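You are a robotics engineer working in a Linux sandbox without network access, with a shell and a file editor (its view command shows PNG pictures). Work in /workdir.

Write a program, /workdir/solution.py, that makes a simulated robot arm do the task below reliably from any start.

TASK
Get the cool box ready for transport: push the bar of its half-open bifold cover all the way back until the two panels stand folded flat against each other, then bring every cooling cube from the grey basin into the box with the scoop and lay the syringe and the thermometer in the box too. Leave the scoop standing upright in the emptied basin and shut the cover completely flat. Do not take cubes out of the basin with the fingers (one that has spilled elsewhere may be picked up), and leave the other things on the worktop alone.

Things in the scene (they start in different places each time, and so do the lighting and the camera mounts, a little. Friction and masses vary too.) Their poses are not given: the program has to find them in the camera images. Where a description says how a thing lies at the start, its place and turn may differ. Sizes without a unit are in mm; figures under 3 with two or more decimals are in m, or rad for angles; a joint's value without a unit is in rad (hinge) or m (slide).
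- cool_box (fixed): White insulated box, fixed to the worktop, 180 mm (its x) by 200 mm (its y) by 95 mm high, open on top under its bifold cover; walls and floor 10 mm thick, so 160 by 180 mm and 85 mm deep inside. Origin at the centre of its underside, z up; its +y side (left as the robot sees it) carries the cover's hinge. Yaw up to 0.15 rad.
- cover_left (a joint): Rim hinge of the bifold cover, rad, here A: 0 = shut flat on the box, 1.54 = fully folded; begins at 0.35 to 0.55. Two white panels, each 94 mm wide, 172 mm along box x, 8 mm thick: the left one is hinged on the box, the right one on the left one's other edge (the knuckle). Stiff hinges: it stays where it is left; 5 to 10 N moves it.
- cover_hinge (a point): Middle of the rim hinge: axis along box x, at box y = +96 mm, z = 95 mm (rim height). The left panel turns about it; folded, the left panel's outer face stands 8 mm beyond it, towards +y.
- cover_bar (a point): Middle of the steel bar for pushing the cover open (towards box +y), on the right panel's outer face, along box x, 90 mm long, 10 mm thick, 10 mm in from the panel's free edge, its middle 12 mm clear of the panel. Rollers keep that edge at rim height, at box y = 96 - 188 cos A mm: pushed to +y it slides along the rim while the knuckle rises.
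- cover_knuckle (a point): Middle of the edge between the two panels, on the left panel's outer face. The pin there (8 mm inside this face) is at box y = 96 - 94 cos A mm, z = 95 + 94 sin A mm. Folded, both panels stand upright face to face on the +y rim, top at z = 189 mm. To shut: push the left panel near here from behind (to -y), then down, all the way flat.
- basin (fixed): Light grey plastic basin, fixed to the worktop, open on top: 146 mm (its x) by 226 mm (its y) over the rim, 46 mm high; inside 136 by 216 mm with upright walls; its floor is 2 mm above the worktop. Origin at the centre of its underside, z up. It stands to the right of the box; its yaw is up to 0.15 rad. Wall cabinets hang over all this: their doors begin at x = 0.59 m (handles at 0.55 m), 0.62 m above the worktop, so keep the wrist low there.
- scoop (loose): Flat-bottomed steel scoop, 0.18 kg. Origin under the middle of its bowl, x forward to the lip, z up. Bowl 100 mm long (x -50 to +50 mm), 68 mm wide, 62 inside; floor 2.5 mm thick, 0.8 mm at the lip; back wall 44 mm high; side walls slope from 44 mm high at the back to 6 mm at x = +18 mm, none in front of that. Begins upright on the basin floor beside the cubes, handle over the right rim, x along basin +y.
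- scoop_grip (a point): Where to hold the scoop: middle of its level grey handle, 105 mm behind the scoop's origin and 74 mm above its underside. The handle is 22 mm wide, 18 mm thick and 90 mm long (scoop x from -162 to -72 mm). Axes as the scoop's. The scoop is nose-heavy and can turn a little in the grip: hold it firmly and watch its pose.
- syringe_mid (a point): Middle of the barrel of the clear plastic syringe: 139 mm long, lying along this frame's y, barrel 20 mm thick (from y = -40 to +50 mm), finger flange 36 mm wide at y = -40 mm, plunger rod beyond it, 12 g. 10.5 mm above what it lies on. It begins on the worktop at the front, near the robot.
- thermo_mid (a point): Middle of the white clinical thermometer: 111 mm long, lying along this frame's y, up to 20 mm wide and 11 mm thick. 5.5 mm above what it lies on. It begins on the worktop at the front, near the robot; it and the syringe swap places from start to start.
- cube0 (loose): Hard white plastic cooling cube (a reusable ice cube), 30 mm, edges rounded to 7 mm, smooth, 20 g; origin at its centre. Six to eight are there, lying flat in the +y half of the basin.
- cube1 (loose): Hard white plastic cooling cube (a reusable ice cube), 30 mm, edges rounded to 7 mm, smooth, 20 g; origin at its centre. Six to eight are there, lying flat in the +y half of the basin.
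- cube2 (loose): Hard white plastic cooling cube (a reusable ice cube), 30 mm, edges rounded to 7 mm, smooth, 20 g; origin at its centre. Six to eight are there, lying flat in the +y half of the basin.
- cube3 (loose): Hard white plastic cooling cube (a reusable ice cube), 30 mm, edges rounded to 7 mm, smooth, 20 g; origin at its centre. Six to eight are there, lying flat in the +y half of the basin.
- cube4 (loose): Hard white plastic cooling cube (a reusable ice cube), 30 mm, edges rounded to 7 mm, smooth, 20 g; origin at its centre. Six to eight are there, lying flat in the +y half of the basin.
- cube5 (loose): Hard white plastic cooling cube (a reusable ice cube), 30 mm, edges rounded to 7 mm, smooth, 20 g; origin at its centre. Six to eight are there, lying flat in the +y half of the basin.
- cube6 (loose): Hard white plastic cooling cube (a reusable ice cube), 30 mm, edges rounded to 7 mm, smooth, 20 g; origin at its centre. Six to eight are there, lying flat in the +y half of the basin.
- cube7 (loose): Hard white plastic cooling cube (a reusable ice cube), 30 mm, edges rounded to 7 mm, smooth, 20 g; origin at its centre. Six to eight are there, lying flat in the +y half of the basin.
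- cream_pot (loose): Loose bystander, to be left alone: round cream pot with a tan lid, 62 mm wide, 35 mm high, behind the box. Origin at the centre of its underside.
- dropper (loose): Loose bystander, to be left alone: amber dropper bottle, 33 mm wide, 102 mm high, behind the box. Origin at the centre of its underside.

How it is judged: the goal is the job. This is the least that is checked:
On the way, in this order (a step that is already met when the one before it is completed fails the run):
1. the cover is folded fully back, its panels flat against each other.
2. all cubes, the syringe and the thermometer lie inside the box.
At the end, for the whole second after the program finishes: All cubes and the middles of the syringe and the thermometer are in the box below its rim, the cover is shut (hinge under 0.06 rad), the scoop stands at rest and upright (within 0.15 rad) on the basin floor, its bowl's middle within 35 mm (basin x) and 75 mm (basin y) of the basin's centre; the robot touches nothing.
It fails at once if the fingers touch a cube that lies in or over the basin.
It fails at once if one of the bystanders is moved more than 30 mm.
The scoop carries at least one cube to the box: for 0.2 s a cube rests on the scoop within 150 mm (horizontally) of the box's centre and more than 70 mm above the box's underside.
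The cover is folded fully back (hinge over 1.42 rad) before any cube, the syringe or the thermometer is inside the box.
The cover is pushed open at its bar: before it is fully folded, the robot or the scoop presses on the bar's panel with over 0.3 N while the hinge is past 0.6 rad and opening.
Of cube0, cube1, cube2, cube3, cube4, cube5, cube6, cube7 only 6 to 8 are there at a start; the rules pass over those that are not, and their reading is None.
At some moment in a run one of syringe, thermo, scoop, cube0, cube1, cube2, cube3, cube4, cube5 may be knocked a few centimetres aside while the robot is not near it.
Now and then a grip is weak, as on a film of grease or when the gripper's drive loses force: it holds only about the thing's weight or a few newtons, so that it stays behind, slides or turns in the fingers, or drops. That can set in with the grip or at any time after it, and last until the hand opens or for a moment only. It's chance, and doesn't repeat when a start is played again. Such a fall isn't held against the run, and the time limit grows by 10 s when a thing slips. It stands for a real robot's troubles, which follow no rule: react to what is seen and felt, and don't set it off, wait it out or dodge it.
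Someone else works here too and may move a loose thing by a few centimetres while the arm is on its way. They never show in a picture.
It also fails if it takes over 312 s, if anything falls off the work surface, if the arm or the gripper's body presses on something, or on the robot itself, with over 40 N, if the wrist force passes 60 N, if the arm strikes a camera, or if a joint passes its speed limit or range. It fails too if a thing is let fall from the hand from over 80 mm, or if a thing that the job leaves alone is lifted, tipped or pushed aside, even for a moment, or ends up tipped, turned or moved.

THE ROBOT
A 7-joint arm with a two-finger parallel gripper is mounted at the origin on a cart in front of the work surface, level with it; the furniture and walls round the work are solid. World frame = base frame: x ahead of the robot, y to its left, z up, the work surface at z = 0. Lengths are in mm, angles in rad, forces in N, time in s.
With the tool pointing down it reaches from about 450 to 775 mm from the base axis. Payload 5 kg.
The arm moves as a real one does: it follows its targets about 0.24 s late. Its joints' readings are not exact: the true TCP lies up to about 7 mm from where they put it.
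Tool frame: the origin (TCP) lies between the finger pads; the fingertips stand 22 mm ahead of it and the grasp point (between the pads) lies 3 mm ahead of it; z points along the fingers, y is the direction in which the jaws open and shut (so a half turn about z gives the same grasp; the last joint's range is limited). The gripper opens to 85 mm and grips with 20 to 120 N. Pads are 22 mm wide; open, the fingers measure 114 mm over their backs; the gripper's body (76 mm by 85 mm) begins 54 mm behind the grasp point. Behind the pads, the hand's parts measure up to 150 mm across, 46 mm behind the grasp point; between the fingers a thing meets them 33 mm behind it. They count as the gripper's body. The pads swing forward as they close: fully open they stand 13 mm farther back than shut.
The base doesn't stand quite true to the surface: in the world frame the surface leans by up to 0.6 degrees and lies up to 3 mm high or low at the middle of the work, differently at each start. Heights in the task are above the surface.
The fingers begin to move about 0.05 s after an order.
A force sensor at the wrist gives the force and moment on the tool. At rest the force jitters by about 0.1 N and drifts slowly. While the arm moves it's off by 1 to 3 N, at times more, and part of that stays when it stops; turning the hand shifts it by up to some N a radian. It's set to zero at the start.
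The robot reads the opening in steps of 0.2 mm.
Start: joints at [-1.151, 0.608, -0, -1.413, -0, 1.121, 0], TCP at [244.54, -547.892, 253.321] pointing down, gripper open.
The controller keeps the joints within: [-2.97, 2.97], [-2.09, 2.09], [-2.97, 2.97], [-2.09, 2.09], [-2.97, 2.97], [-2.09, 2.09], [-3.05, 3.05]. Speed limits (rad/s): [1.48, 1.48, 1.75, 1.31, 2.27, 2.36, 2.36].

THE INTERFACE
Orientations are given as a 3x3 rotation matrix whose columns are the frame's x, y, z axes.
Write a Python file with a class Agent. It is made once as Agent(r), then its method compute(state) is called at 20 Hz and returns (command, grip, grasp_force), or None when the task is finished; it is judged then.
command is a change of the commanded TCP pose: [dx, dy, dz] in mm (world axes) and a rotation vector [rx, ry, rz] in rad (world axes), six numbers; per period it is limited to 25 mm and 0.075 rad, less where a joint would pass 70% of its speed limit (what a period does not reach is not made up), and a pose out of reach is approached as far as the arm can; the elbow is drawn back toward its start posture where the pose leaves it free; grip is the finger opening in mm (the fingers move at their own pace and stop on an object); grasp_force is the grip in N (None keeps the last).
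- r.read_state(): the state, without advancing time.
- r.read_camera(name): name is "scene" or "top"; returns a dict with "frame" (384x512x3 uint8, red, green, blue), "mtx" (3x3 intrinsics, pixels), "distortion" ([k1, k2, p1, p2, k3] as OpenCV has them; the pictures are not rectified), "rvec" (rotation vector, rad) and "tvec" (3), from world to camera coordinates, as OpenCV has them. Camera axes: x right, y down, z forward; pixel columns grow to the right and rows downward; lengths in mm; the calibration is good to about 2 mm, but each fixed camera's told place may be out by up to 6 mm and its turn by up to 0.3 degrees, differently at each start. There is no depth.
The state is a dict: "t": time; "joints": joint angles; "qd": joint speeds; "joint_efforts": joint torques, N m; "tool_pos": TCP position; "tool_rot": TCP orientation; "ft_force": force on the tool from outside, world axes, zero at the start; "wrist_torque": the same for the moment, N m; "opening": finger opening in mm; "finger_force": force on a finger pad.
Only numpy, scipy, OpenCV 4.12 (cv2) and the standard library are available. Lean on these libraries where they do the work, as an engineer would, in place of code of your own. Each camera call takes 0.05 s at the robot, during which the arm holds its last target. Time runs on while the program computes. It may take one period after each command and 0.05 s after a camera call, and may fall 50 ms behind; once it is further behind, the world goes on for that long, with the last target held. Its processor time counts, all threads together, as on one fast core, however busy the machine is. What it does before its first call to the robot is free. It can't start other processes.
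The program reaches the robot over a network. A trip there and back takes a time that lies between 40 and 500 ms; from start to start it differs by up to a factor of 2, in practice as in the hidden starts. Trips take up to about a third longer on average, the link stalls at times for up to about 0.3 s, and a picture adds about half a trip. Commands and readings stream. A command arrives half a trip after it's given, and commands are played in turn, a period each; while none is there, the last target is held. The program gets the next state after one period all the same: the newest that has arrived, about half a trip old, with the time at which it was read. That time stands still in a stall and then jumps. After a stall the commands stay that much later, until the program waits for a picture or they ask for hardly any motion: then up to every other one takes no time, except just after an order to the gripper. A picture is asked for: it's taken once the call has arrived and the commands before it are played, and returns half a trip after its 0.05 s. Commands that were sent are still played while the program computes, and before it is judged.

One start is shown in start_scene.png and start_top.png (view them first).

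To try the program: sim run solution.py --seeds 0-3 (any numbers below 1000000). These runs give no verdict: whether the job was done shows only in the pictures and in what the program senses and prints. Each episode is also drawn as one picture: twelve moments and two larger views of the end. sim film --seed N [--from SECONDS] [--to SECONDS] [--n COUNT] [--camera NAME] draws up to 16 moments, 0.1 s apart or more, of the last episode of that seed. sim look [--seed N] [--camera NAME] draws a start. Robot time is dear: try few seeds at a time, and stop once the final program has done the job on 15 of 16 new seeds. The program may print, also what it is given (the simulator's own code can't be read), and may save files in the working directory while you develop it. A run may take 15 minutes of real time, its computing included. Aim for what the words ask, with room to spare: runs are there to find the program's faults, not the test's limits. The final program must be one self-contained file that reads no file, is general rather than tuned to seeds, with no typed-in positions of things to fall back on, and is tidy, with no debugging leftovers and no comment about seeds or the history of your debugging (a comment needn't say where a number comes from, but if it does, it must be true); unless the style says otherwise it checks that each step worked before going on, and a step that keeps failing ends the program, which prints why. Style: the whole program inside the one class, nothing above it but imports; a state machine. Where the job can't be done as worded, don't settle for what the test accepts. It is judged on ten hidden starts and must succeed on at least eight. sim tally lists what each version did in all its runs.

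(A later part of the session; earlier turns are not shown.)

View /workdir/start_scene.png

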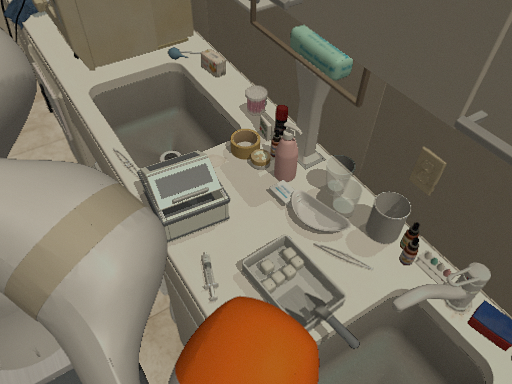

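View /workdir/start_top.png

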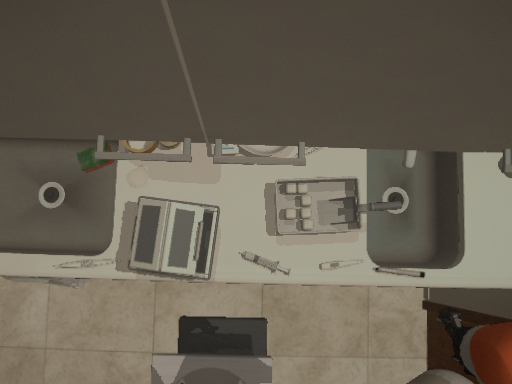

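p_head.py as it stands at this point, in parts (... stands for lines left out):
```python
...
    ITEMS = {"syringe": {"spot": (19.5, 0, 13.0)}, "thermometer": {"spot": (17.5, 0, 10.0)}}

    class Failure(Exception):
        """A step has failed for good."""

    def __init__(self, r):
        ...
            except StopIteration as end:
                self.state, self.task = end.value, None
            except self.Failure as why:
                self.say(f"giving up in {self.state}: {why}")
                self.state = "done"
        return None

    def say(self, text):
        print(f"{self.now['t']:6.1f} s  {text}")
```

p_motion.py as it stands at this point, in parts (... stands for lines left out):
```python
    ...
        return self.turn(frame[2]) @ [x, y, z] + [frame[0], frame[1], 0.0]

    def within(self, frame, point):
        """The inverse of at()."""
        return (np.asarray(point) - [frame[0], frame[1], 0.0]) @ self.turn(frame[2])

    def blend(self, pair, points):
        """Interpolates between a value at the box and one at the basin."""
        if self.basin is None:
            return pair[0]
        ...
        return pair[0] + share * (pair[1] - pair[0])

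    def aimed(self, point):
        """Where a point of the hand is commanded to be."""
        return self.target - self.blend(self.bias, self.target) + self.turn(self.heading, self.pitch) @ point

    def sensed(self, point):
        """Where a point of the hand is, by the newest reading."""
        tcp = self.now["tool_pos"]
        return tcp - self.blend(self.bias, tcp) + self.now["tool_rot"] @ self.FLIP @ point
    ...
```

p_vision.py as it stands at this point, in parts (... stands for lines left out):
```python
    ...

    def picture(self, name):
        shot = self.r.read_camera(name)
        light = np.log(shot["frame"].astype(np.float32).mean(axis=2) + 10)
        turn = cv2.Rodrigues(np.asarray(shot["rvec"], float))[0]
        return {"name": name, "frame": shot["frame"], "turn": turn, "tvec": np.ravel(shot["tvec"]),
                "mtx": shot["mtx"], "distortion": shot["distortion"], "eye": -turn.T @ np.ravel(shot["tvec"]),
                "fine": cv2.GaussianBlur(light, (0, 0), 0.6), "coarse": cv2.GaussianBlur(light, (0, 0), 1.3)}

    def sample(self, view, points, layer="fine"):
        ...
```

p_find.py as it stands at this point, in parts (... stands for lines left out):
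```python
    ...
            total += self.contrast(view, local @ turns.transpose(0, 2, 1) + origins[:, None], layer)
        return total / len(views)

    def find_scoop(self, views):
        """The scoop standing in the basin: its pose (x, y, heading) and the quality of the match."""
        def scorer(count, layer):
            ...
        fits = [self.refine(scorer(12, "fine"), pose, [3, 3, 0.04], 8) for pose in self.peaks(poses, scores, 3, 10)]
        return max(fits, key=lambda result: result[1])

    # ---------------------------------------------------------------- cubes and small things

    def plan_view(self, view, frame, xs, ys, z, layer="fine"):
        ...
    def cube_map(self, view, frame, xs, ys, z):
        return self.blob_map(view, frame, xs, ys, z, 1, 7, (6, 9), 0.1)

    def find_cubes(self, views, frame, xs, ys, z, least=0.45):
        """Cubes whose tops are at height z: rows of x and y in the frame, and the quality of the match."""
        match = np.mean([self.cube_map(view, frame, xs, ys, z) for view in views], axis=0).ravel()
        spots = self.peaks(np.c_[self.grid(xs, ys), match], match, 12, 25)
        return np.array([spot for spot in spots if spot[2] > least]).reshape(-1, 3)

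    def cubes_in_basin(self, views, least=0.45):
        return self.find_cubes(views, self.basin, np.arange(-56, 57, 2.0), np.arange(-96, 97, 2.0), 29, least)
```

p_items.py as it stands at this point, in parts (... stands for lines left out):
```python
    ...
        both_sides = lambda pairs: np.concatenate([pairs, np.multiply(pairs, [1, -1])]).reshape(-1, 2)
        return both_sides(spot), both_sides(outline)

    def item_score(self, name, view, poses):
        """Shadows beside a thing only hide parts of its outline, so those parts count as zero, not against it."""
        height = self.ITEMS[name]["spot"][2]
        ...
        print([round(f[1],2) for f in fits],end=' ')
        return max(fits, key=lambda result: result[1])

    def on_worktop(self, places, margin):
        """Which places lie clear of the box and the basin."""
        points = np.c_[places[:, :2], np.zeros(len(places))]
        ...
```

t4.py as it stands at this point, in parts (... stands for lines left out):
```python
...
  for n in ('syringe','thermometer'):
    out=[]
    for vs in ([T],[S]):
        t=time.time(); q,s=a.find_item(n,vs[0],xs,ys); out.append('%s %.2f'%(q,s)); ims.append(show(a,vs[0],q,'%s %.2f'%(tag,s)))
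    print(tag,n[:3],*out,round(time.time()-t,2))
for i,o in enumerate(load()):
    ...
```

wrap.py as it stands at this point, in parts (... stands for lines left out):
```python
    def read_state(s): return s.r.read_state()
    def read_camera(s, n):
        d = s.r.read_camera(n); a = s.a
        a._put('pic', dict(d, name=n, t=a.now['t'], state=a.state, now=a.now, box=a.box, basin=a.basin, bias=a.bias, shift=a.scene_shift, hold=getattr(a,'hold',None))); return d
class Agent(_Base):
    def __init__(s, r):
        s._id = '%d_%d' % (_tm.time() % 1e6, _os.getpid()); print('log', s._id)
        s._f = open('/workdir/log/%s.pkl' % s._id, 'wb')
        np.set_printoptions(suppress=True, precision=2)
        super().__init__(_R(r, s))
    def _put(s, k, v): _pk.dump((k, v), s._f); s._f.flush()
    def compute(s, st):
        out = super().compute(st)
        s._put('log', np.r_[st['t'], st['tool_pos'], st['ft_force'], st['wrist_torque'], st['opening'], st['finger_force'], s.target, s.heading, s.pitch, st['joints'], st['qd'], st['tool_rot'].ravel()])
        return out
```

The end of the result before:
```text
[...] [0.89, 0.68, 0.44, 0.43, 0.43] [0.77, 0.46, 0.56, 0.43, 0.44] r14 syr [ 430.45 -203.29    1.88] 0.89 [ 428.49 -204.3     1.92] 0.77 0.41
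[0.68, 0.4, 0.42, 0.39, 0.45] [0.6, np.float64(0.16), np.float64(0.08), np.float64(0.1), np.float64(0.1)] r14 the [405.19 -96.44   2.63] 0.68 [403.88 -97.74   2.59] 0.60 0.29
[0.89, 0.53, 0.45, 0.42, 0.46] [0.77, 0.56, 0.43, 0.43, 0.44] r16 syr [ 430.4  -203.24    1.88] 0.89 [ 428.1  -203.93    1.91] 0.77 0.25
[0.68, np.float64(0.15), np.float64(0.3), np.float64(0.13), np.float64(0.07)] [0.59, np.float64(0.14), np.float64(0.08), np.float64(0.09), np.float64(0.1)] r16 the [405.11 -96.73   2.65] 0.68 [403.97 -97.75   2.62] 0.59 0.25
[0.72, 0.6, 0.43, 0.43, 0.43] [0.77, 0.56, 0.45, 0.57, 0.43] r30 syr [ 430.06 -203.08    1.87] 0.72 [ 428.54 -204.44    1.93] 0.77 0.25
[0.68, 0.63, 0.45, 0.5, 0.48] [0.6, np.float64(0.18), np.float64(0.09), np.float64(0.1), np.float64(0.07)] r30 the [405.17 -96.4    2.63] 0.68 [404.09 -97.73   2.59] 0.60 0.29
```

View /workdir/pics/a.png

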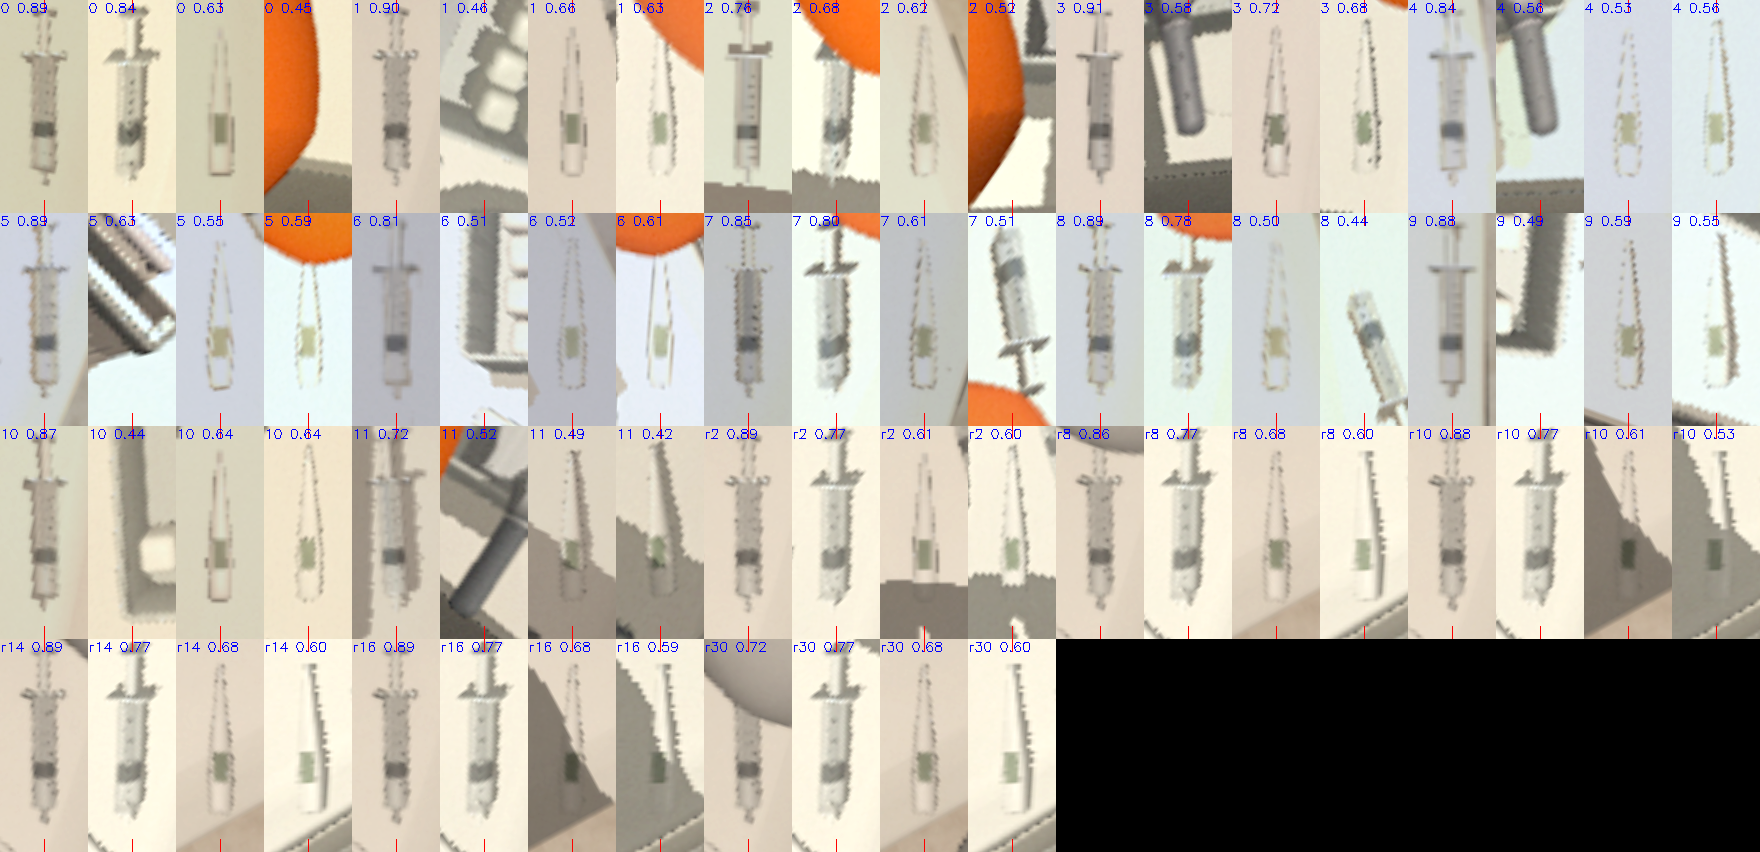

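```bash
cd /workdir; cat > p_head.py <<'E'
from collections import Counter

import cv2
import numpy as np
from scipy.spatial.transform import Rotation


class Agent:
    """Packs the cool box. A state machine: each state is a generator that yields one command a period
    and returns the name of the next state.

        survey > feel_box > open_cover > feel_inside > assess
        assess > take_scoop > load > pour > load ... > park_scoop > assess
        assess > pick > lay > assess
        assess > shut_cover > assess > done
        any state > recover, when something slips or the hand bumps into something

    Places are in the "work" frame: the world as the top camera sees it, with z = 0 on the worktop.
    Touching the box and the basin gives the offset from there to the arm's own readings.
    An upright frame is (x, y, yaw). The hand's frame lies like the scoop's (x ahead, y along the jaws,
    z up the fingers) and is set by heading, pitch (positive: nose down) and roll.
    """

    DT = 0.05
    UP = np.array([0.0, 0.0, 1.0])
    FLIP = np.diag([-1.0, 1.0, -1.0])  # from the tool's frame to the hand's
    TIP = np.array([0.0, 0.0, -22.0])  # points of the hand
    GRASP = np.array([0.0, 0.0, -3.0])
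    WRIST = np.array([0.0, 0.0, 277.0])
    SENSOR = np.array([0.0, 0.0, 170.0])
    LEAST_REACH = 420.0  # of the wrist from the base axis, with the elbow near its limit
    GRIP = np.array([-95.0, 0.0, 74.0])  # points of the scoop
    LIP = np.array([50.0, 0.0, 0.0])
    THINGS = {  # ends and grips along the thing; spot: its dark mark; most_roll: of the hand that takes it
        "syringe": dict(ends=(-75, 64), width=20, height=21, grips=(4, 14, -8, 26, -20, 38), most_roll=0.18,
                        spot=(19.5, 0, 13.0), least_match=0.55),
        "thermometer": dict(ends=(-56, 56), width=19, height=11, grips=(12, 22, 2, 32, 42), most_roll=0.09,
                            spot=(17.5, 0, 10.0), least_match=0.45),
        "cube": dict(ends=(-15, 15), width=36, height=30, grips=(0,), most_roll=0.36),
    }

    class Failure(Exception):
        """A step has failed for good."""

    def __init__(self, r):
        cv2.setNumThreads(1)
        self.r = r
        self.rng = np.random.default_rng(0)
        self.state, self.task, self.tries = "survey", None, Counter()
        self.now = self.target = self.angles = self.rest = None
        self.opening, self.squeeze = 85.0, 40.0
        self.pressing_until = 0.0
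        self.bias = np.zeros((2, 3))  # arm's readings less work frame, at the box and at the basin
        self.scene_shift = np.zeros((2, 3))  # the same for the scene camera
        self.first_view = self.box = self.basin = self.cover = self.scoop = None
        self.cubes, self.cube_count, self.in_box, self.lying, self.laid = [], 0, [], {}, {}
        self.held = self.thing = self.hold = None
        self.grip, self.sag, self.laden, self.side_felt, self.shut = self.GRIP, 0.0, False, False, False

    def compute(self, state):
        self.now = state
        if self.target is None:
            self.adopt_pose()
        upset = self.upset()
        if upset:
            self.say(f"{upset} during {self.state}")
            self.state, self.task = "recover", None
        while self.state != "done":
            if self.task is None:
                self.say(self.state)
                self.task = getattr(self, self.state)()
            try:
                return next(self.task), self.opening, self.squeeze
            except StopIteration as end:
                self.state, self.task = end.value, None
            except self.Failure as why:
                self.say(f"giving up in {self.state}: {why}")
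                self.state = "done"
        return None

    def upset(self):
        """What has gone wrong just now, if anything."""
        if self.state == "recover":
            return None
        if self.held and self.now["opening"] < (15 if self.held == "scoop" else 5):
            return f"the {self.held} slipped out"
        if self.now["t"] > self.pressing_until and np.linalg.norm(self.now["ft_force"]) > 20:
            return "the hand bumped into something"
        return None

    def attempt(self, step, most):
        self.tries[step] += 1
        if self.tries[step] > most:
            raise self.Failure(f"{most} tries to {step} were not enough")

    def say(self, text):
        print(f"{self.now['t']:6.1f} s  {text}")

E
cat > p_motion.py <<'E'
    # ---------------------------------------------------------------- frames

    @staticmethod
    def turn(heading, pitch=0.0, roll=0.0):
        return Rotation.from_euler("ZYX", [heading, pitch, roll]).as_matrix()

    @staticmethod
    def wrapped(heading):
        """The heading within the last joint's range."""
        return heading % (2 * np.pi)

    def at(self, frame, x, y, z):
        """A point of an upright frame, in the work frame."""
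        return self.turn(frame[2]) @ [x, y, z] + [frame[0], frame[1], 0.0]

    def within(self, frame, points):
        """The inverse of at()."""
        return (np.asarray(points) - [frame[0], frame[1], 0.0]) @ self.turn(frame[2])

    def blend(self, pair, points):
        """Interpolates between a value at the box and one at the basin."""
        if self.basin is None:
            return pair[0]
        share = np.clip((points[..., 1:2] - self.box[1]) / (self.basin[1] - self.box[1]), 0, 1)
        return pair[0] + share * (pair[1] - pair[0])

    def aimed(self, point):
        """Where a point of the hand is commanded to be."""
        return self.target - self.blend(self.bias, self.target) + self.turn(*self.angles) @ point

    def sensed(self, point):
        """Where a point of the hand is, by the newest reading."""
        tcp = self.now["tool_pos"]
        return tcp - self.blend(self.bias, tcp) + self.now["tool_rot"] @ self.FLIP @ point

    # ---------------------------------------------------------------- motion

    def adopt_pose(self):
        """Takes the pose of the arm at rest as its target."""
        self.target = np.array(self.now["tool_pos"], float)
        angles = Rotation.from_matrix(self.now["tool_rot"] @ self.FLIP).as_euler("ZYX")
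        near = np.pi if self.angles is None else self.angles[0]
        self.angles = np.r_[near + (angles[0] - near + np.pi) % (2 * np.pi) - np.pi, angles[1:]]

    def command(self, point, place, angles=None):
        """The command that puts a point of the hand at a place, or as near as the arm reaches."""
        angles = self.angles if angles is None else np.array(angles, float)
        turn = self.turn(*angles)
        tcp = place - turn @ point
        tcp = tcp + self.blend(self.bias, tcp)
        wrist = (tcp + turn @ self.WRIST)[:2]
        tcp[:2] += wrist * max(0.0, (self.LEAST_REACH - 4) / np.linalg.norm(wrist) - 1)
        step = np.r_[tcp - self.target, Rotation.from_matrix(turn @ self.turn(*self.angles).T).as_rotvec()]
        self.target, self.angles = tcp, angles
        return step

    def wait(self, seconds):
        for _ in range(round(seconds / self.DT)):
            yield np.zeros(6)

    def settle(self):
        """Waits until the arm stands, and makes up what its speed limits have cut from the commands."""
        still = 0
        for count in range(60):
            read = self.now["t"]
            yield np.zeros(6)
            if np.abs(self.now["qd"]).max() > 0.012:
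                still = 0
            elif self.now["t"] > read:
                still += 1
            gap = np.linalg.norm(self.now["tool_pos"] - self.target)
            skew = Rotation.from_matrix(self.now["tool_rot"] @ self.FLIP @ self.turn(*self.angles).T).magnitude()
            if still and count >= 3 and gap < 1.0 and skew < 0.006:
                return
            if still > 14:
                break
        if np.linalg.norm(self.now["ft_force"]) < 7:
            goal = self.aimed(self.GRASP), self.angles
            print('resync', gap, skew)
            self.adopt_pose()
            yield from self.move(self.GRASP, goal, speed=80, spin=0.5)
            yield from self.wait(0.7)

    def tare(self):
        """Comes to rest and notes the force and moment there."""
        yield from self.settle()
        readings = []
        for step in self.wait(0.15):
            yield step
            readings.append(np.r_[self.now["ft_force"], self.now["wrist_torque"]])
        self.rest = np.mean(readings, axis=0)

    def resistance(self, point, direction):
        """The force against a point that moves in a direction; from the steadier moment where it has a lever."""
        lever = np.cross(direction, self.turn(*self.angles) @ (point - self.SENSOR)) / 1000
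        force = (self.rest[:3] - self.now["ft_force"]) @ direction
        if np.linalg.norm(lever) < 0.08:
            return force
        return max((self.now["wrist_torque"] - self.rest[3:]) @ lever / (lever @ lever), force - 3)

    def move(self, point, *stops, speed=240.0, spin=1.1, until=None):
        """Leads a point of the hand through stops (place, angles or None); False if until() cut it short."""
        poses = [np.r_[self.aimed(point), self.angles]]
        for place, angles in stops:
            poses.append(np.r_[place, poses[-1][3:] if angles is None else angles])
        poses = np.array(poses)
        legs = np.diff(poses, axis=0)
        spans = np.max([np.linalg.norm(legs[:, :3], axis=1) / speed, np.abs(legs[:, 3]) / spin,
                        np.linalg.norm(legs[:, 4:], axis=1) / (0.45 * spin)], axis=0)
        knots = np.r_[0.0, np.cumsum(spans + 1e-6)]
        times = np.arange(self.DT, knots[-1] + self.DT, self.DT)
        path = np.column_stack([np.interp(times, knots, column) for column in poses.T])
        ease = 4 if speed > 60 else 1
        path = np.array([poses[0]] * (ease - 1) + list(path) + [poses[-1]] * (ease - 1))
        for i in range(len(path) - ease + 1):
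            pose = path[i:i + ease].mean(axis=0)
            yield self.command(point, pose[:3], pose[3:])
            if until is not None and until():
                return False
        return True

    def creep(self, point, direction, reach, force, lead, back=0.0):
        """Moves a point along a direction until it meets a force, then backs off; returns where, or None.

        The target never runs more than lead ahead of the readings. That sets the speed and bounds
        the force of the stiff arm, however late the readings come.
        """
        start, gone = self.aimed(point), 0.0
        for _ in range(round(30 * reach / lead) + 20):
            if gone >= reach:
                break
            gone = min(gone + 0.15 * lead, (self.sensed(point) - start) @ direction + lead, reach)
            self.pressing_until = self.now["t"] + 1.2
            yield self.command(point, start + gone * direction)
            if self.resistance(point, direction) > force:
                met = self.sensed(point)
                yield self.command(point, met - back * direction)
                return met
        return None

    def touch(self, point, direction, reach, force=1.5, lead=2.4, back=5.0):
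        yield from self.tare()
        return (yield from self.creep(point, direction, reach, force, lead, back))

    def jaws(self, opening, squeeze=None):
        """Moves the fingers and waits until they stand."""
        self.opening, self.squeeze = opening, squeeze or self.squeeze
        yield from self.wait(0.5)
        for _ in range(20):
            before = self.now
            yield from self.wait(0.15)
            if self.now["t"] > before["t"] and abs(self.now["opening"] - before["opening"]) < 0.3:
                return

    def raised(self, point, height):
        """The stop straight above a point of the hand."""
        place = self.aimed(point)
        return np.r_[place[:2], max(place[2], height)], None

E
cat > p_states.py <<'E'
    # ---------------------------------------------------------------- states: the cover

    def survey(self):
        self.first_view = self.picture("top")
        self.box, self.cover, self.scene_shift[:] = self.find_box(self.first_view, self.picture("scene"))
        yield from self.wait(self.DT)
        return "feel_box"

    def feel_box(self):
        """Touches the box's right wall and its rim with the shut fingers."""
        left = self.turn(self.box[2])[:, 1]
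        self.opening = 0.0
        yield from self.move(self.TIP, (self.at(self.box, 40, -150, 150), (self.box[2] + np.pi / 2, 0, 0)),
                             (self.at(self.box, 40, -134, 72), None))
        met = yield from self.touch(self.TIP, left, 48, lead=2.8)
        if met is None:
            raise self.Failure("the box's right wall is not where it was seen")
        self.bias += left * (self.within(self.box, met)[1] + 111)
        yield from self.move(self.TIP, (self.at(self.box, 40, -118, 110), None),
                             (self.at(self.box, 40, -105, 110), None), speed=100)
        met = yield from self.touch(self.TIP, -self.UP, 30, force=4, lead=1.5)
        if met is None:
            raise self.Failure("the box's rim is not where it was seen")
        self.bias[:, 2] += met[2] - 95
        return "open_cover"

    def open_cover(self):
        """Pushes the bar with the side of the shut fingers, leaning back to keep the hand off the panels."""
        self.attempt("fold the cover", 3)
        side, left = np.array([11.0, 0, -12.0]), self.turn(self.box[2])[:, 1]

        def bar(angle, short=0.0):
            lean = np.interp(angle, [0.6, 1.3], [0, 0.42])
            y = 96 - 178 * np.cos(angle) - 20 * np.sin(angle) - 5 * np.cos(lean)
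            z = 95 + 10 * np.sin(angle) + 20 * np.cos(angle) - 5 * np.sin(lean)
            return self.at(self.box, 0, y - short, z), (self.box[2] + np.pi / 2, -lean, 0)

        yield from self.move(side, bar(self.cover, 12), speed=100)
        yield from self.tare()
        yield from self.move(side, bar(self.cover + 0.05), speed=20)
        yield from self.move(side, *map(bar, np.linspace(self.cover + 0.1, 1.49, 12)), speed=45)
        yield from self.settle()
        met = yield from self.creep(side, left, 18, 15, 2.2, back=5)
        if met is None:
            raise self.Failure("the cover's bar was missed")
        if (bar(1.54)[0] - met) @ left > 5:
            self.cover = 1.35
            return "open_cover"
        yield from self.move(side, bar(1.54, 30), speed=150)
        return "feel_inside"

    def feel_inside(self):
        """Touches the box's far wall from inside."""
        ahead = self.turn(self.box[2])[:, 0]
        yield from self.move(self.TIP, (self.at(self.box, 10, -25, 112), (self.box[2] + 0.6 * np.pi, 0, 0)),
                             (self.at(self.box, 35, -30, 112), (self.box[2] + np.pi, 0, 0)),
                             (self.at(self.box, 47, -30, 75), None), spin=1.3)
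        met = yield from self.touch(self.TIP, ahead, 48, lead=2.6)
        if met is None:
            raise self.Failure("the box's far wall is not where it was seen")
        self.bias += ahead * (self.within(self.box, met)[0] - 69)
        print('bias',self.bias[0],'box',self.box)
        yield from self.move(self.TIP, (self.at(self.box, 40, -30, 90), None))
        return "assess"

    def shut_cover(self):
        """Pushes the left panel over from behind with the fingertips, then presses it flat."""
        self.attempt("shut the cover", 3)
        edge, angles = np.array([-11.0, 0, -22.0]), (self.box[2] + np.pi / 2, 0, 0)

        def panel(angle, clear=0.0):
            c, s = np.cos(angle), np.sin(angle)
            return self.at(self.box, 0, 96 - 78 * c + (8 + clear) * s, 95 + 78 * s + (8 + clear) * c), angles

        self.opening = 0.0
        start = min(self.cover + 0.15, 1.6)
        yield from self.move(edge, (np.r_[panel(start, 12)[0][:2], 207], angles), panel(start, 8))
        yield from self.move(edge, *map(panel, np.linspace(start, 0.13, 14)), speed=40)
        yield from self.settle()
        self.rest = np.zeros(6)
        met = yield from self.creep(self.TIP, -self.UP, 18, 17, 1.2, back=5)
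        print('shut',met)
        self.shut = met is not None and met[2] < 106
        self.cover = 0.0
        return "assess"

    # ---------------------------------------------------------------- states: deciding

    def assess(self):
        """Moves the empty hand out of the cameras' way, looks, and chooses the next job."""
        level = (np.clip(self.angles[0], 1.2, 5.5), 0, 0)
        lookout = (self.at(self.box, -110, 250, 207), level)
        if self.within(self.box, self.aimed(self.TIP))[1] < 130:
            yield from self.move(self.TIP, self.raised(self.TIP, 125), (self.at(self.box, -20, -10, 207), level), lookout)
        else:
            yield from self.move(self.TIP, self.raised(self.TIP, 207), lookout)
        views = self.look()
        if self.basin is None:
            self.basin, self.scene_shift[1] = self.find_basin(*views)
        self.cover = self.find_cover(views)
        self.scoop = self.find_scoop(views)
        self.cubes = self.cubes_in_basin(views)
        self.cube_count = max(self.cube_count, len(self.cubes))
        self.laden = len(self.cubes_on_scoop(views)) > 0
        print('cover',self.cover,'scoop',self.within(self.basin,self.scoop[:3]),self.scoop[3:],'cubes',self.cubes.tolist(),self.laden)
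        if self.tries["shut the cover"]:
            if not (self.shut and self.cover < 0.15):
                return "shut_cover"
            if not self.parked():
                return "take_scoop"
            self.say("the box is packed and shut")
            return "done"
        if self.cover < 1.42:
            raise self.Failure("the cover does not stand folded")
        if len(self.cubes) or self.laden or not self.parked():
            return "take_scoop"
        self.in_box = self.cubes_in_box(views)
        self.lying = self.things_left(views)
        print('in box',len(self.in_box),'of',self.cube_count,self.in_box[:,2],'lying',self.lying)
        if not self.lying:
            return "shut_cover"
        self.thing = next(iter(self.lying))
        return "pick"

    def parked(self):
        x, y, z = self.within(self.basin, self.scoop[:3])
        return abs(x) < 30 and abs(y) < 68 and z < 9 and np.abs(self.scoop[4:]).max() < 0.12

    def recover(self):
        """Stops, eases off, and goes on according to what the hand still holds."""
        self.attempt("recover from slips and bumps", 8)
        force = self.now["ft_force"]
        relief = 4 * force / max(np.linalg.norm(force), 10.0)
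        here = self.sensed(self.GRASP), self.angles
        yield from self.move(self.GRASP, (here[0] + relief, None), speed=400 if np.linalg.norm(force) > 10 else 200)
        yield from self.settle()
        if self.tries["fold the cover"] == 0 or self.basin is None:
            raise self.Failure("something is in the way at the box")
        if self.held == "scoop" and self.now["opening"] > 15:
            return "park_scoop"
        if self.held and self.now["opening"] > 5:
            return "lay"
        self.held = None
        yield from self.jaws(36.0)
        return "assess"

    # ---------------------------------------------------------------- states: the scoop

    def lip(self):
        """The scoop's lip as a point of the hand."""
        return self.GRASP + self.turn(0, self.sag) @ (self.LIP - self.grip)

    def lip_stop(self, frame, x, y, z, pitch):
        """A stop for the lip, with the scoop along the frame's y."""
        return self.at(frame, x, y, z), (frame[2] + np.pi / 2, pitch - self.sag, 0)

    def take_scoop(self):
        self.attempt("take the scoop", 7)
        self.opening = 64.0
        grip = lambda: self.scoop[:3] + self.turn(*self.scoop[3:]) @ self.GRIP
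        angles = lambda: np.r_[self.wrapped(self.scoop[3]), self.scoop[4:]]
        aside = np.r_[grip()[:2] + [45, 55], max(grip()[2] + 70, 145)]
        yield from self.move(self.GRASP, (self.at(self.box, -20, -40, 226), None), (aside, angles()))
        seen, self.scoop = self.scoop, self.follow_scoop(self.picture("scene"))
        if self.scoop is None:
            self.say("the scoop has been moved")
            return "assess"
        back = self.turn(*angles()) @ self.UP
        yield from self.move(self.GRASP, (grip() + 60 * back, angles()), (grip() + 36 * back, None), speed=150)
        yield from self.tare()
        unloaded = self.rest
        blocked = lambda: np.linalg.norm(self.now["ft_force"] - unloaded[:3]) > 5
        if not (yield from self.move(self.GRASP, (grip(), None), speed=30, until=blocked)):
            return "recover"
        yield from self.settle()
        yield from self.jaws(0.0, 120.0)
        self.grip, self.sag = self.GRIP, 0.0
        if 16 < self.now["opening"] < 26:
            yield from self.move(self.GRASP, (self.aimed(self.GRASP) + 10 * self.UP, None), speed=50)
            yield from self.tare()
            nose_weight = (self.rest - unloaded)[3:] @ self.turn(*self.angles)[:, 1]
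            print('grip', self.now['opening'], self.now['finger_force'], nose_weight, self.rest - unloaded)
            if nose_weight > 0.06 and self.now["opening"] > 16:
                self.held = "scoop"
                return "pour" if self.laden else "load" if len(self.cubes) else "park_scoop"
            yield from self.move(self.GRASP, (grip(), None), speed=30, until=blocked)
        self.say("the scoop is not held firmly")
        yield from self.jaws(50.0)
        return "assess"

    def carry_to_basin(self, stop):
        """Brings the scoop's lip to a stop above the basin."""
        lip = self.lip()
        if np.all(np.abs(self.within(self.basin, self.aimed(lip))[:2]) < (70, 112)):
            yield from self.move(lip, self.raised(lip, stop[0][2]), stop)
        else:
            yield from self.move(lip, self.raised(lip, 125), self.lip_stop(self.box, 0, -125, 125, 0.25), stop)

    def lower_scoop(self, height):
        """Lowers the scoop until its lip is at a height; False if it meets something on the way."""
        lip = self.lip()
        yield from self.tare()
        if (yield from self.move(lip, (np.r_[self.aimed(lip)[:2], height], None), speed=50,
                                 until=lambda: self.resistance(lip, -self.UP) > 1.5)):
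            return True
        yield self.command(lip, self.sensed(lip) + 3 * self.UP)
        return False

    def feel_floor(self):
        """Sets the lip on the basin's floor and learns from its height how the scoop has turned in the grip."""
        met = yield from self.touch(self.lip(), -self.UP, 45, force=0.9, lead=2.8, back=0.0)
        if met is None:
            return False
        lever = (self.turn(0, self.angles[1]) @ self.lip())[0]
        self.sag += (met[2] - 1.7) / max(lever, 80.0)
        print('floor', met[2], 'sag', self.sag)
        return abs(self.sag) < 0.25

    def load(self):
        """Slides the lip along the basin's floor to the end wall, under the cubes, and tips the scoop back."""
        self.attempt("scoop up the cubes", 9)
        frame, lane, entry, level_from = self.plan_stroke()
        across, along = self.turn(frame[2])[:, :2].T
        steep = lambda y: 0.18 if y >= level_from else max(np.arctan2(48, y + 103), 0.4)
        feel_side = not self.side_felt and abs(lane) > 26
        x = 25 * np.sign(lane) if feel_side else lane
        yield from self.carry_to_basin(self.lip_stop(frame, x, entry, 58, steep(entry)))
        if not (yield from self.lower_scoop(15)):
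            self.say("the scoop came down on something")
            return "review_basin"
        if feel_side:
            met = yield from self.touch(self.lip(), np.sign(lane) * across, 18, force=1.0, back=1.5)
            error = np.inf if met is None else self.within(frame, met)[0] - 34.2 * np.sign(lane)
            print('side', error)
            if abs(error) < 7:
                self.bias[1] += across * error
                self.side_felt = True
            yield from self.move(self.lip(), (self.at(frame, lane, entry, 15), None), speed=30)
        if not (yield from self.feel_floor()):
            self.say("the scoop has turned in the grip")
            return "park_scoop"
        lip = self.lip()
        stops = [self.lip_stop(frame, lane, y, 1.7, steep(y)) for y in np.arange(entry, level_from, 8.0)]
        yield from self.move(lip, *stops, self.lip_stop(frame, lane, max(entry, level_from) + 10, 1.5, 0.07), speed=40)
        yield from self.tare()
        met = yield from self.creep(lip, along, 101 - self.within(frame, self.aimed(lip))[1], 9, 7.0, back=2)
        if met is None:
            met = yield from self.creep(lip, along, 22, 4, 2.5, back=1.5)
        if met is None:
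            self.say("the scoop has slid back in the grip")
            return "park_scoop"
        end = self.within(frame, met)[1]
        print('lane', lane, entry, 'end', end)
        if end > 103:
            self.grip = self.grip + [end - 108.7, 0, 0]
            end = 108.7
        lip = self.lip()
        yield from self.move(lip, *(self.lip_stop(frame, lane, end - 2.5, z, pitch)
                                    for z, pitch in ((3, 0.0), (17, -0.11), (44, -0.32))), speed=50, spin=0.7)
        yield from self.move(lip, self.lip_stop(frame, 0.7 * lane, end - 30, 100, -0.32), speed=120)
        return "pour"

    def pour(self):
        """Lowers the bowl into the box and lets the cubes slide off, each load in another place."""
        x, y = ((36, 46), (-36, 46), (0, 22))[min(self.tries["pour"], 2)]
        self.attempt("pour", 10)
        lip, stop = self.lip(), lambda *pose: self.lip_stop(self.box, x, *pose)
        over = self.lip_stop(self.box, x, -140, 150, -0.28)
        if self.within(self.box, self.aimed(lip))[1] > -150:
            over = self.raised(lip, 150)
        yield from self.move(lip, self.raised(lip, 100), over, stop(y, 150, -0.28), speed=180)
        yield from self.move(lip, stop(y, 108, -0.08), stop(y, 56, 0.08), speed=100)
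        yield from self.move(lip, stop(y - 2, 52, 0.4), stop(y - 20, 54, 0.68), speed=80)
        yield from self.wait(0.4)
        yield from self.move(lip, stop(y - 28, 100, 0.62), stop(y - 28, 125, 0.4), speed=150)
        return "review_basin"

    def review_basin(self):
        """Looks into the basin while the scoop is over the box."""
        lip = self.lip()
        if self.within(self.box, self.aimed(lip))[1] < -100:
            yield from self.move(lip, self.raised(lip, 150), self.lip_stop(self.box, 0, 20, 150, 0.3))
        self.cubes = self.cubes_in_basin(self.look())
        print('cubes', self.cubes.tolist())
        return "load" if len(self.cubes) else "park_scoop"

    def park_scoop(self):
        """Stands the scoop on the basin's floor, behind any cubes that are left, and lets go."""
        y = 2 if len(self.cubes) else 25
        yield from self.carry_to_basin(self.lip_stop(self.basin, 0, y, 60, 0.1))
        if (yield from self.lower_scoop(15)):
            yield from self.feel_floor()
            yield from self.move(self.lip(), self.lip_stop(self.basin, 0, y, 2.2, 0.015), speed=30)
        yield from self.settle()
        self.held = None
        yield from self.jaws(50.0)
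        return "assess"

    # ---------------------------------------------------------------- states: things taken with the fingers

    def pick(self):
        name, pose = self.thing, self.lying[self.thing]
        self.attempt(f"pick up the {name}", 10 if name == "cube" else 5)
        place, angles, self.opening = self.plan_grasp(name, pose)
        aside = np.r_[place[:2] + [35, 40], 125]
        yield from self.move(self.TIP, (self.at(self.box, -20, -40, 207), None), (aside, angles))
        pose = self.follow_thing(name, pose, self.picture("scene"))
        if pose is None:
            self.say(f"the {name} has been moved")
            return "assess"
        place, angles, self.opening = self.plan_grasp(name, pose)
        top = self.THINGS[name]["height"]
        yield from self.move(self.TIP, (np.r_[place[:2], 110], angles), (place + (top + 7) * self.UP, None), speed=160)
        met = yield from self.touch(self.TIP, -self.UP, top - 1, force=3.5, lead=2.4)
        if met is None:
            met = yield from self.creep(self.TIP, -self.UP, 10 if name == "cube" else 20, 3.5, 1.5, back=3.0)
        print('pick', name, pose, place, angles, met)
        if met is not None and met[2] - place[2] > 7:
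            self.say(f"a finger came down on something beside the {name}")
            return "assess"
        yield from self.settle()
        yield from self.jaws(0.0, 30.0)
        print('width', self.now['opening'])
        if abs(self.now["opening"] - self.THINGS[name]["width"]) > 9:
            self.say(f"the {name} is not between the fingers")
            yield from self.jaws(self.THINGS[name]["width"] + 16)
            return "assess"
        self.held, self.hold = name, self.within(np.r_[place[:2], angles[0]], np.r_[pose[:2], 0])[0]
        self.hold = (self.hold, np.sign(np.cos(pose[2] - angles[0])), place[2])
        return "lay"

    def lay(self):
        """Carries the thing round the basin to a free place in the box and sets it down."""
        name = self.held
        place, angles, pose, support = self.plan_placing(name)
        route = [(np.r_[corner, 75], None) for corner in self.way_round_basin(self.aimed(self.TIP))]
        if not route:
            route = [self.raised(self.TIP, 125)]
        else:
            route = [self.raised(self.TIP, 75)] + route[:-1] + [(np.r_[route[-1][0][:2], 125], angles)]
        yield from self.move(self.TIP, *route, (np.r_[place[:2], 125], angles),
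                             (np.r_[place[:2], 80 if support else 52], None), speed=200)
        met = yield from self.touch(self.TIP, -self.UP, self.aimed(self.TIP)[2] - place[2], force=3.0, lead=2.6, back=1.5)
        yield from self.settle()
        print('lay', self.within(self.box, place), angles, support, met, self.now['opening'])
        self.held = None
        yield from self.jaws(self.now["opening"] + 12)
        if name != "cube":
            self.laid[name] = pose
        yield from self.move(self.TIP, self.raised(self.TIP, 90), speed=100)
        return "assess"

E
cat > p_plan.py <<'E'
    # ---------------------------------------------------------------- planning

    def plan_stroke(self):
        """Chooses the scoop's stroke: its frame, its lane, where the lip comes down and from where it lies level.

        Cubes near the right wall are scooped up the other way round.
        """
        cubes, frame, level_from = self.cubes[:, :2], self.basin, 0.0
        if cubes[:, 1].max() < -55:
            cubes, frame, level_from = -cubes, self.basin + [0, 0, np.pi], 28.0
        cubes = cubes[cubes[:, 1] >= -55]
        lanes = np.linspace(-32.5, 32.5, 27)
        off = np.abs(cubes[:, 0] - lanes[:, None])
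        lane = lanes[np.interp(off, [0, 16, 24, 30, 42, 48], [1.1, 1, 0.9, -0.5, -0.4, 0]).sum(axis=1).argmax()]
        nearest = cubes[np.abs(cubes[:, 0] - lane) < 52, 1].min(initial=100)
        return frame, lane, min(4.0, nearest - 25), level_from

    def way_round_basin(self, start):
        """Corners of a way to the box's right side that does not cross the basin; none if the box is near."""
        if self.within(self.box, start)[1] > -185:
            return []
        x, y, _ = self.within(self.basin, start)
        side = 112 if x > 40 else -112
        corners = [(side, y)] if abs(x) < 112 and y < -113 else []
        corners += [(side, 140)] if y < 100 and (corners or x > -112) else []
        entrance = self.at(self.box, -60 if side < 0 else 60, -185, 0)
        return [self.at(self.basin, *corner, 0)[:2] for corner in corners] + [entrance[:2]]

    @staticmethod
    def hand_outline(opening):
        """Points on the hand's outside, from between the fingertips."""
        heights = np.array([0, 12, 24, 36, 48, 60, 73, 88, 105, 130, 170.0])
        widths = np.interp(heights, [0, 36, 48, 105, 170], [opening / 2 + 11, opening / 2 + 15, opening / 2 + 33, 66, 45])
        depths = np.interp(heights, [24, 48], [11, 20])
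        points = [(a * d, b * w, h) for h, w, d in zip(heights, widths, depths) for a in (-1, 0, 1) for b in (-1, 1)]
        points += [(a * 38, b * 30, h) for h in heights[6:] for a in (-1, 1) for b in (-1, 0, 1)]
        return np.array(points)

    def clearance(self, points, blocks):
        """For each set of points, its least distance from blocks (frame, x range, y range, top)."""
        least = np.full(len(points), np.inf)
        for frame, xs, ys, top in blocks:
            x, y, z = np.moveaxis(self.within(frame, points), -1, 0)
            outside = np.maximum(np.maximum(np.abs(x - np.mean(xs)) - np.ptp(xs) / 2,
                                            np.abs(y - np.mean(ys)) - np.ptp(ys) / 2), z - top)
            least = np.minimum(least, outside.min(axis=1))
        return least

    def block(self, name, pose):
        thing = self.THINGS[name.split()[0]]
        half = 18 if name == "syringe" else thing["width"] / 2
        return pose, thing["ends"], (-half, half), thing["height"]

    def reach_lack(self, tips, turns):
        """How far hand poses lie outside the arm's reach, in mm, with 100 mm for each rad of the last joint."""
        wrists = tips + turns @ (self.WRIST - self.TIP)
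        twist = self.wrapped(np.arctan2(turns[:, 1, 0], turns[:, 0, 0]) - np.arctan2(wrists[:, 1], wrists[:, 0]))
        return (np.maximum(self.LEAST_REACH + 6 - np.hypot(*wrists[:, :2].T), 0)
                + 100 * np.maximum(np.abs(twist - np.pi) - 2.2, 0))

    def plan_grasp(self, name, pose):
        """The fingertips' place on the worktop, the hand's angles and the opening that keep clear of all else."""
        thing = self.THINGS[name]
        headings = np.arange(0, 2 * np.pi, np.pi / 8 if name == "cube" else np.pi)
        options = self.grid(self.wrapped(pose[2] + headings), (0, -0.12, 0.12, -0.25, 0.25),
                            thing["most_roll"] * np.array([0, -0.5, 0.5, -1, 1]), thing["grips"],
                            thing["width"] + np.array([20, 12]))
        turns = Rotation.from_euler("ZYX", options[:, :3]).as_matrix()
        hands = np.array([self.hand_outline(opening) for opening in options[:, 4]]) @ turns.transpose(0, 2, 1)
        tips = self.placed(np.c_[options[:, 3], np.zeros((len(options), 2))], pose[None])[0].astype(float)
        tips[:, 2] = -hands[..., 2].min(axis=1)
        blocks = [(self.box, (-93, 93), (-103, 103), 95), (self.box, (-86, 86), (64, 104), 190),
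                  (self.basin, (-73, 73), (-113, 113), 46), (self.scoop[[0, 1, 3]], (-162, -50), (-11, 11), 85)]
        blocks += [self.block(other, lie) for other, lie in self.lying.items() if other != name]
        room = self.clearance(hands + tips[:, None], blocks)
        cost = (3 * np.maximum(7 - room, 0) + self.reach_lack(tips, turns) + 20 * np.abs(options[:, 1:3]).sum(axis=1)
                + 0.1 * np.abs(options[:, 3] - thing["grips"][0]) - 0.5 * options[:, 4] + 0.3 * np.abs(options[:, 0] - 2))
        best = cost.argmin()
        print('room', room[best])
        if room[best] < -3:
            raise self.Failure(f"the {name} lies too close to something to be gripped")
        return tips[best], options[best, :3], options[best, 4]

    def plan_placing(self, name):
        """Where to set a held thing down: fingertips, hand's angles, the thing's pose, and if it will lie on others."""
        thing, (middle, sense, tip_height) = self.THINGS[name], self.hold
        spots = self.grid(np.arange(-42, 43, 6.0), np.arange(-54, 31, 6.0), np.arange(0.6, 5.7, np.pi / 16))
        poses = np.c_[self.placed(spots * [1, 1, 0], self.box[None])[0, :, :2], spots[:, 2] + self.box[2]]
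        lean = self.turn(0, *self.angles[1:])
        hand = self.hand_outline(thing["width"] + 12) @ lean.T + (tip_height + 13) * self.UP
        body = self.grid(middle + sense * np.linspace(*thing["ends"], 10), (-11, 11), [12])
        walls = [(self.box, (80, 150), (-150, 150), 96), (self.box, (-150, -80), (-150, 150), 96),
                 (self.box, (-150, 150), (-150, -90), 96), (self.box, (-150, 150), (80, 150), 190),
                 (self.box, (-46, 46), (64, 150), 112)]
        contents = [(np.r_[self.at(self.box, x, y, 0)[:2], self.box[2]], (-17, 17), (-17, 17), 40) for x, y, _ in self.in_box]
        contents += [self.block(*item)[:3] + (32,) for item in self.laid.items()]
        free = self.clearance(self.placed(np.vstack([body, hand[:12]]), poses), contents).clip(-10, 6)
        lift = np.where(free < 0, 24.0, 0.0)
        room = np.minimum(self.clearance(self.placed(hand, poses) + lift[:, None, None] * self.UP, walls),
                          self.clearance(self.placed(body, poses), walls))
        tips = np.c_[poses[:, :2], tip_height + 13 + lift]
        turns = Rotation.from_euler("z", poses[:, 2]).as_matrix() @ lean
        cost = (4 * np.maximum(9 - room, 0) - 0.1 * room - 0.7 * free + 0.4 * lift + 2 * self.reach_lack(tips, turns)
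                + 1.5 * np.abs(poses[:, 2] - self.angles[0]))
        best = cost.argmin()
        print('placing room', room[best], free[best])
        x, y, heading = poses[best]
        pose = np.r_[self.at(poses[best], middle, 0, 0)[:2], heading + (np.pi if sense < 0 else 0)]
        return tips[best], np.r_[heading, self.angles[1:]], pose, free[best] < 0

E
python3 - <<'E'
s=open('p_vision.py').read()
s=s.replace('''        light = np.log(shot["frame"].astype(np.float32).mean(axis=2) + 10)
''','''        colour = shot["frame"].astype(np.float32) + 10
        light = np.log(colour.mean(axis=2))
        green = np.log(colour) @ np.float32([-1, 2, -1])
''').replace('''"coarse": cv2.GaussianBlur(light, (0, 0), 1.3)}''','''"coarse": cv2.GaussianBlur(light, (0, 0), 1.3),
                "green": cv2.GaussianBlur(green, (0, 0), 0.8)}

    def look(self):
        return [self.picture("top"), self.picture("scene")]''')
s+='''    def find_cover(self, views):
        """The cover's angle."""
        angles = np.arange(0, 1.55, 0.02)
        points = self.placed(self.cover_points(angles), np.tile(self.box, (len(angles), 1)))
        score = sum(self.contrast(view, points) for view in views)
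        print('cover score', score.max(), np.sort(score)[-12])
        return angles[score.argmax()]

'''
open('p_vision.py','w').write(s)
s=open('p_find.py').read()
a=s.index("    def find_scoop"); b=s.index("    # ---------------------------------------------------------------- cubes")
s=s[:a]+'''    def scoop_scorer(self, views, count, layer):
        """A score for poses (x, y, z, heading, pitch, roll)."""
        return lambda q: self.scoop_score(views, q[:, :3], Rotation.from_euler("ZYX", q[:, 3:]).as_matrix(), count, layer)

    def fit_scoop(self, views, starts, spread):
        """The best fit from the most promising of many poses."""
        scores = self.scan(self.scoop_scorer(views, 4, "coarse"), starts)
        fits = [self.refine(self.scoop_scorer(views, 12, "fine"), pose, spread, 8)
                for pose in self.peaks(starts, scores, 3, 10)]
        return max(fits, key=lambda result: result[1])

    def find_scoop(self, views):
        """The scoop's pose (x, y, z, heading, pitch, roll)."""
        spots = self.grid(np.arange(-40, 41, 5.0), np.arange(-66, 62, 5.0), [2], np.arange(-0.7, 0.71, 0.07), [0], [0])
        spots[:, :3] = self.placed(spots[:, :3], self.basin[None])[0]
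        pose, quality = self.fit_scoop(views, spots + [0, 0, 0, self.basin[2] + np.pi / 2, 0, 0], [3, 3, 0, 0.04, 0, 0])
        print('scoop quality', quality)
        if quality < 0.4:
            raise self.Failure("the scoop is not to be seen")
        return pose

    def follow_scoop(self, view):
        """The scoop's pose if it still lies where it was seen, else None."""
        shifts = self.grid(np.arange(-50, 51, 5.0), np.arange(-50, 51, 5.0), [0], np.arange(-0.4, 0.41, 0.1), [0], [0])
        pose, quality = self.fit_scoop([view], self.scoop + shifts, [3, 3, 0, 0.04, 0, 0])
        there = self.refine(self.scoop_scorer([view], 12, "fine"), self.scoop, [1.5, 1.5, 0, 0.01, 0, 0], 3)[1]
        print('follow', pose - self.scoop, quality, there)
        return self.scoop if there > 0.75 * quality and there > 0.25 else None

'''+s[b:]
s=s.replace("z, least=0.45)","z, least=0.64)").replace("def cubes_in_basin(self, views, least=0.45)","def cubes_in_basin(self, views)").replace("29, least)","29)")
s+='''    def cubes_on_scoop(self, views):
        bowl = self.scoop[[0, 1, 3]]
        return self.find_cubes(views, bowl, np.arange(-36, 45, 2.0), np.arange(-22, 23, 2.0), self.scoop[2] + 30)

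    def cubes_in_box(self, views):
        return self.find_cubes(views[:1], self.box, np.arange(-68, 69, 2.0), np.arange(-78, 79, 2.0), 38, 0.6)

    def things_left(self, views):
        """The poses of what still has to go into the box: spilled cubes, the syringe, the thermometer."""
        xs, ys = np.arange(330, 720, 2.0), np.arange(self.basin[1] - 230, self.box[1] + 160, 2.0)
        before = self.cube_map(self.first_view, (0, 0, 0), xs, ys, 27)
        match = np.minimum(np.mean([self.cube_map(view, (0, 0, 0), xs, ys, 27) for view in views], axis=0),
                           1.1 - cv2.dilate(before, np.ones((5, 5), np.uint8))).ravel()
        places = self.grid(xs, ys)
        match[~self.on_worktop(places, 8)] = 0
        print('stray', match.max(), places[match.argmax()])
        left = {"cube": np.r_[places[match.argmax()], 0.0]} if match.max() > 0.62 else {}
        for name in ("syringe", "thermometer"):
            if name not in self.laid:
                pose, quality = self.find_item(name, views, xs, ys)
                print(name, pose, quality)
                if quality < self.THINGS[name]["least_match"]:
                    raise self.Failure(f"the {name} is not to be seen")
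                left[name] = pose
        return left

    def follow_thing(self, name, pose, view):
        """A thing's pose if it still lies where it was seen, else None."""
        if name == "cube":
            near = np.arange(-6, 7, 2.0)
            return pose if self.cube_map(view, pose, near, near, 27).max() > 0.3 else None
        near = np.arange(-90, 91, 2.0)
        found, quality = self.find_item(name, [view], pose[0] + near, pose[1] + near)
        there = self.item_score(name, [view], pose + self.grid(*[np.arange(-3, 4, 1.5)] * 2, (-0.04, 0, 0.04))).max()
        print('follow', found - pose, quality, there)
        return pose if there > 0.8 * quality and there > 0.25 else None

'''
open('p_find.py','w').write(s)
s=open('p_items.py').read()
a=s.index("    def item_score"); b=s.index("    def on_worktop")
s=s[:a]+'''    def item_score(self, name, views, poses):
        """Shadows beside a thing only hide parts of its outline, so those parts hardly count against it."""
        height = self.THINGS[name]["spot"][2]
        spot, outline = (self.placed(np.c_[pairs, np.full(len(pairs), z)], poses)
                         for pairs, z in zip(self.item_model(name), (height, 0.7 * height)))
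        total = 0.0
        for view in views:
            values, tints = self.sample(view, outline), self.sample(view, spot, "green")
            edged = np.tanh((values[:, 0::2] - values[:, 1::2]) / 0.1).clip(-0.2).mean(axis=1)
            green = np.tanh((tints[:, 1::2] - tints[:, 0::2]) / 0.1).mean(axis=1)
            if name == "thermometer":
                total += (self.contrast(view, spot) + edged + green) / 3
            else:
                total += (self.contrast(view, spot) + edged - np.maximum(green - 0.3, 0)) / 2
        return total / len(views)

    def find_item(self, name, views, xs, ys):
        """The syringe or the thermometer, sought by its piston or display on a 2 mm grid.

        Returns its pose (x, y, heading) and the quality of the match.
        """
        along, _, height = self.THINGS[name]["spot"]
        isolated = np.mean([self.blob_map(view, (0, 0, 0), xs, ys, height, -1, 3, (4, 9), 0.25) for view in views], axis=0)
        green = np.mean([self.plan_view(view, (0, 0, 0), xs, ys, height, "green") for view in views], axis=0)
        green = np.clip((green - cv2.blur(green, (15, 15))) / 0.1, 0, 1)
        likely = (isolated * (green if name == "thermometer" else 1 - 0.7 * green)).ravel()
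        places = self.grid(xs, ys)
        likely[~self.on_worktop(places, 6)] = -1
        origins = lambda q: q - along * np.c_[np.cos(q[:, 2]), np.sin(q[:, 2]), 0 * q[:, 2]]
        score = lambda q: self.item_score(name, views, origins(q))
        fits = []
        for x, y in self.peaks(places, likely, 5, 15):
            poses = self.grid(x + np.arange(-2, 3, 2), y + np.arange(-2, 3, 2), np.arange(0, 2 * np.pi, 0.06))
            fits.append(self.refine(score, poses[score(poses).argmax()], [1.2, 1.2, 0.03], 5, 64))
        print([round(f[1],2) for f in fits],end=' ')
        pose, quality = max(fits, key=lambda result: result[1])
        return origins(pose[None])[0], quality

'''+s[b:]
open('p_items.py','w').write(s)
s=open('t4.py').read()
s=s.replace("n,vs[0],xs","n,vs,xs").replace("([T],[S])","([T],[S],[T,S])").replace("ims,20","ims,18")
open('t4.py','w').write(s)
s=open('wrap.py').read()
s=s.replace("s.heading, s.pitch","s.angles[0], s.angles[1]").replace("hold=getattr(a,'hold',None)","sag=a.sag, grip=a.grip, scoop=a.scoop").replace("precision=2)","precision=2, linewidth=200, legacy='1.25')")
open('wrap.py','w').write(s)
E
sed -i 's/p_motion.py/p_plan.py p_motion.py/' mk.sh; sh mk.sh; export OMP_NUM_THREADS=1; python3 t4.py | grep -v basin | head -24
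cat > t5.py <<'E'
from off import *
for i,o in enumerate(load()[:12]):
    a=agent(); T,S=view(a,o['top'],'top'),view(a,o['scene'],'scene'); a.first_view=T
    a.box,c,a.scene_shift[:]=a.find_box(T,S); a.basin,a.scene_shift[1]=a.find_basin(T,S)
    a.scoop=a.find_scoop([T,S]); a.cubes=a.cubes_in_basin([T,S]); print(a.plan_stroke(),a.find_cover([T,S]),c,a.parked(),a.cubes_on_scoop([T,S]))
    t=time.time();a.lying=a.things_left([T,T]); a.in_box=np.array([[20,74,1],[55,74,1],[50,40,1],[-20,74,1],[-55,74,1],[-40,40,1],[0,20,1.]]); print(time.time()-t)
    for n,p in a.lying.items():
        t=time.time();pl,an,op=a.plan_grasp(n,p); a.angles=an; a.hold=(a.within(np.r_[pl[:2],an[0]],np.r_[p[:2],0])[0],np.sign(np.cos(p[2]-an[0])),pl[2])
        r=a.plan_placing(n); a.laid[n]=r[2]; print(n,pl,an,op,a.within(a.box,r[0]),r[1],r[3],a.way_round_basin(pl),round(time.time()-t,2))
E
python3 t5.py 2>&1 | tail -70
```

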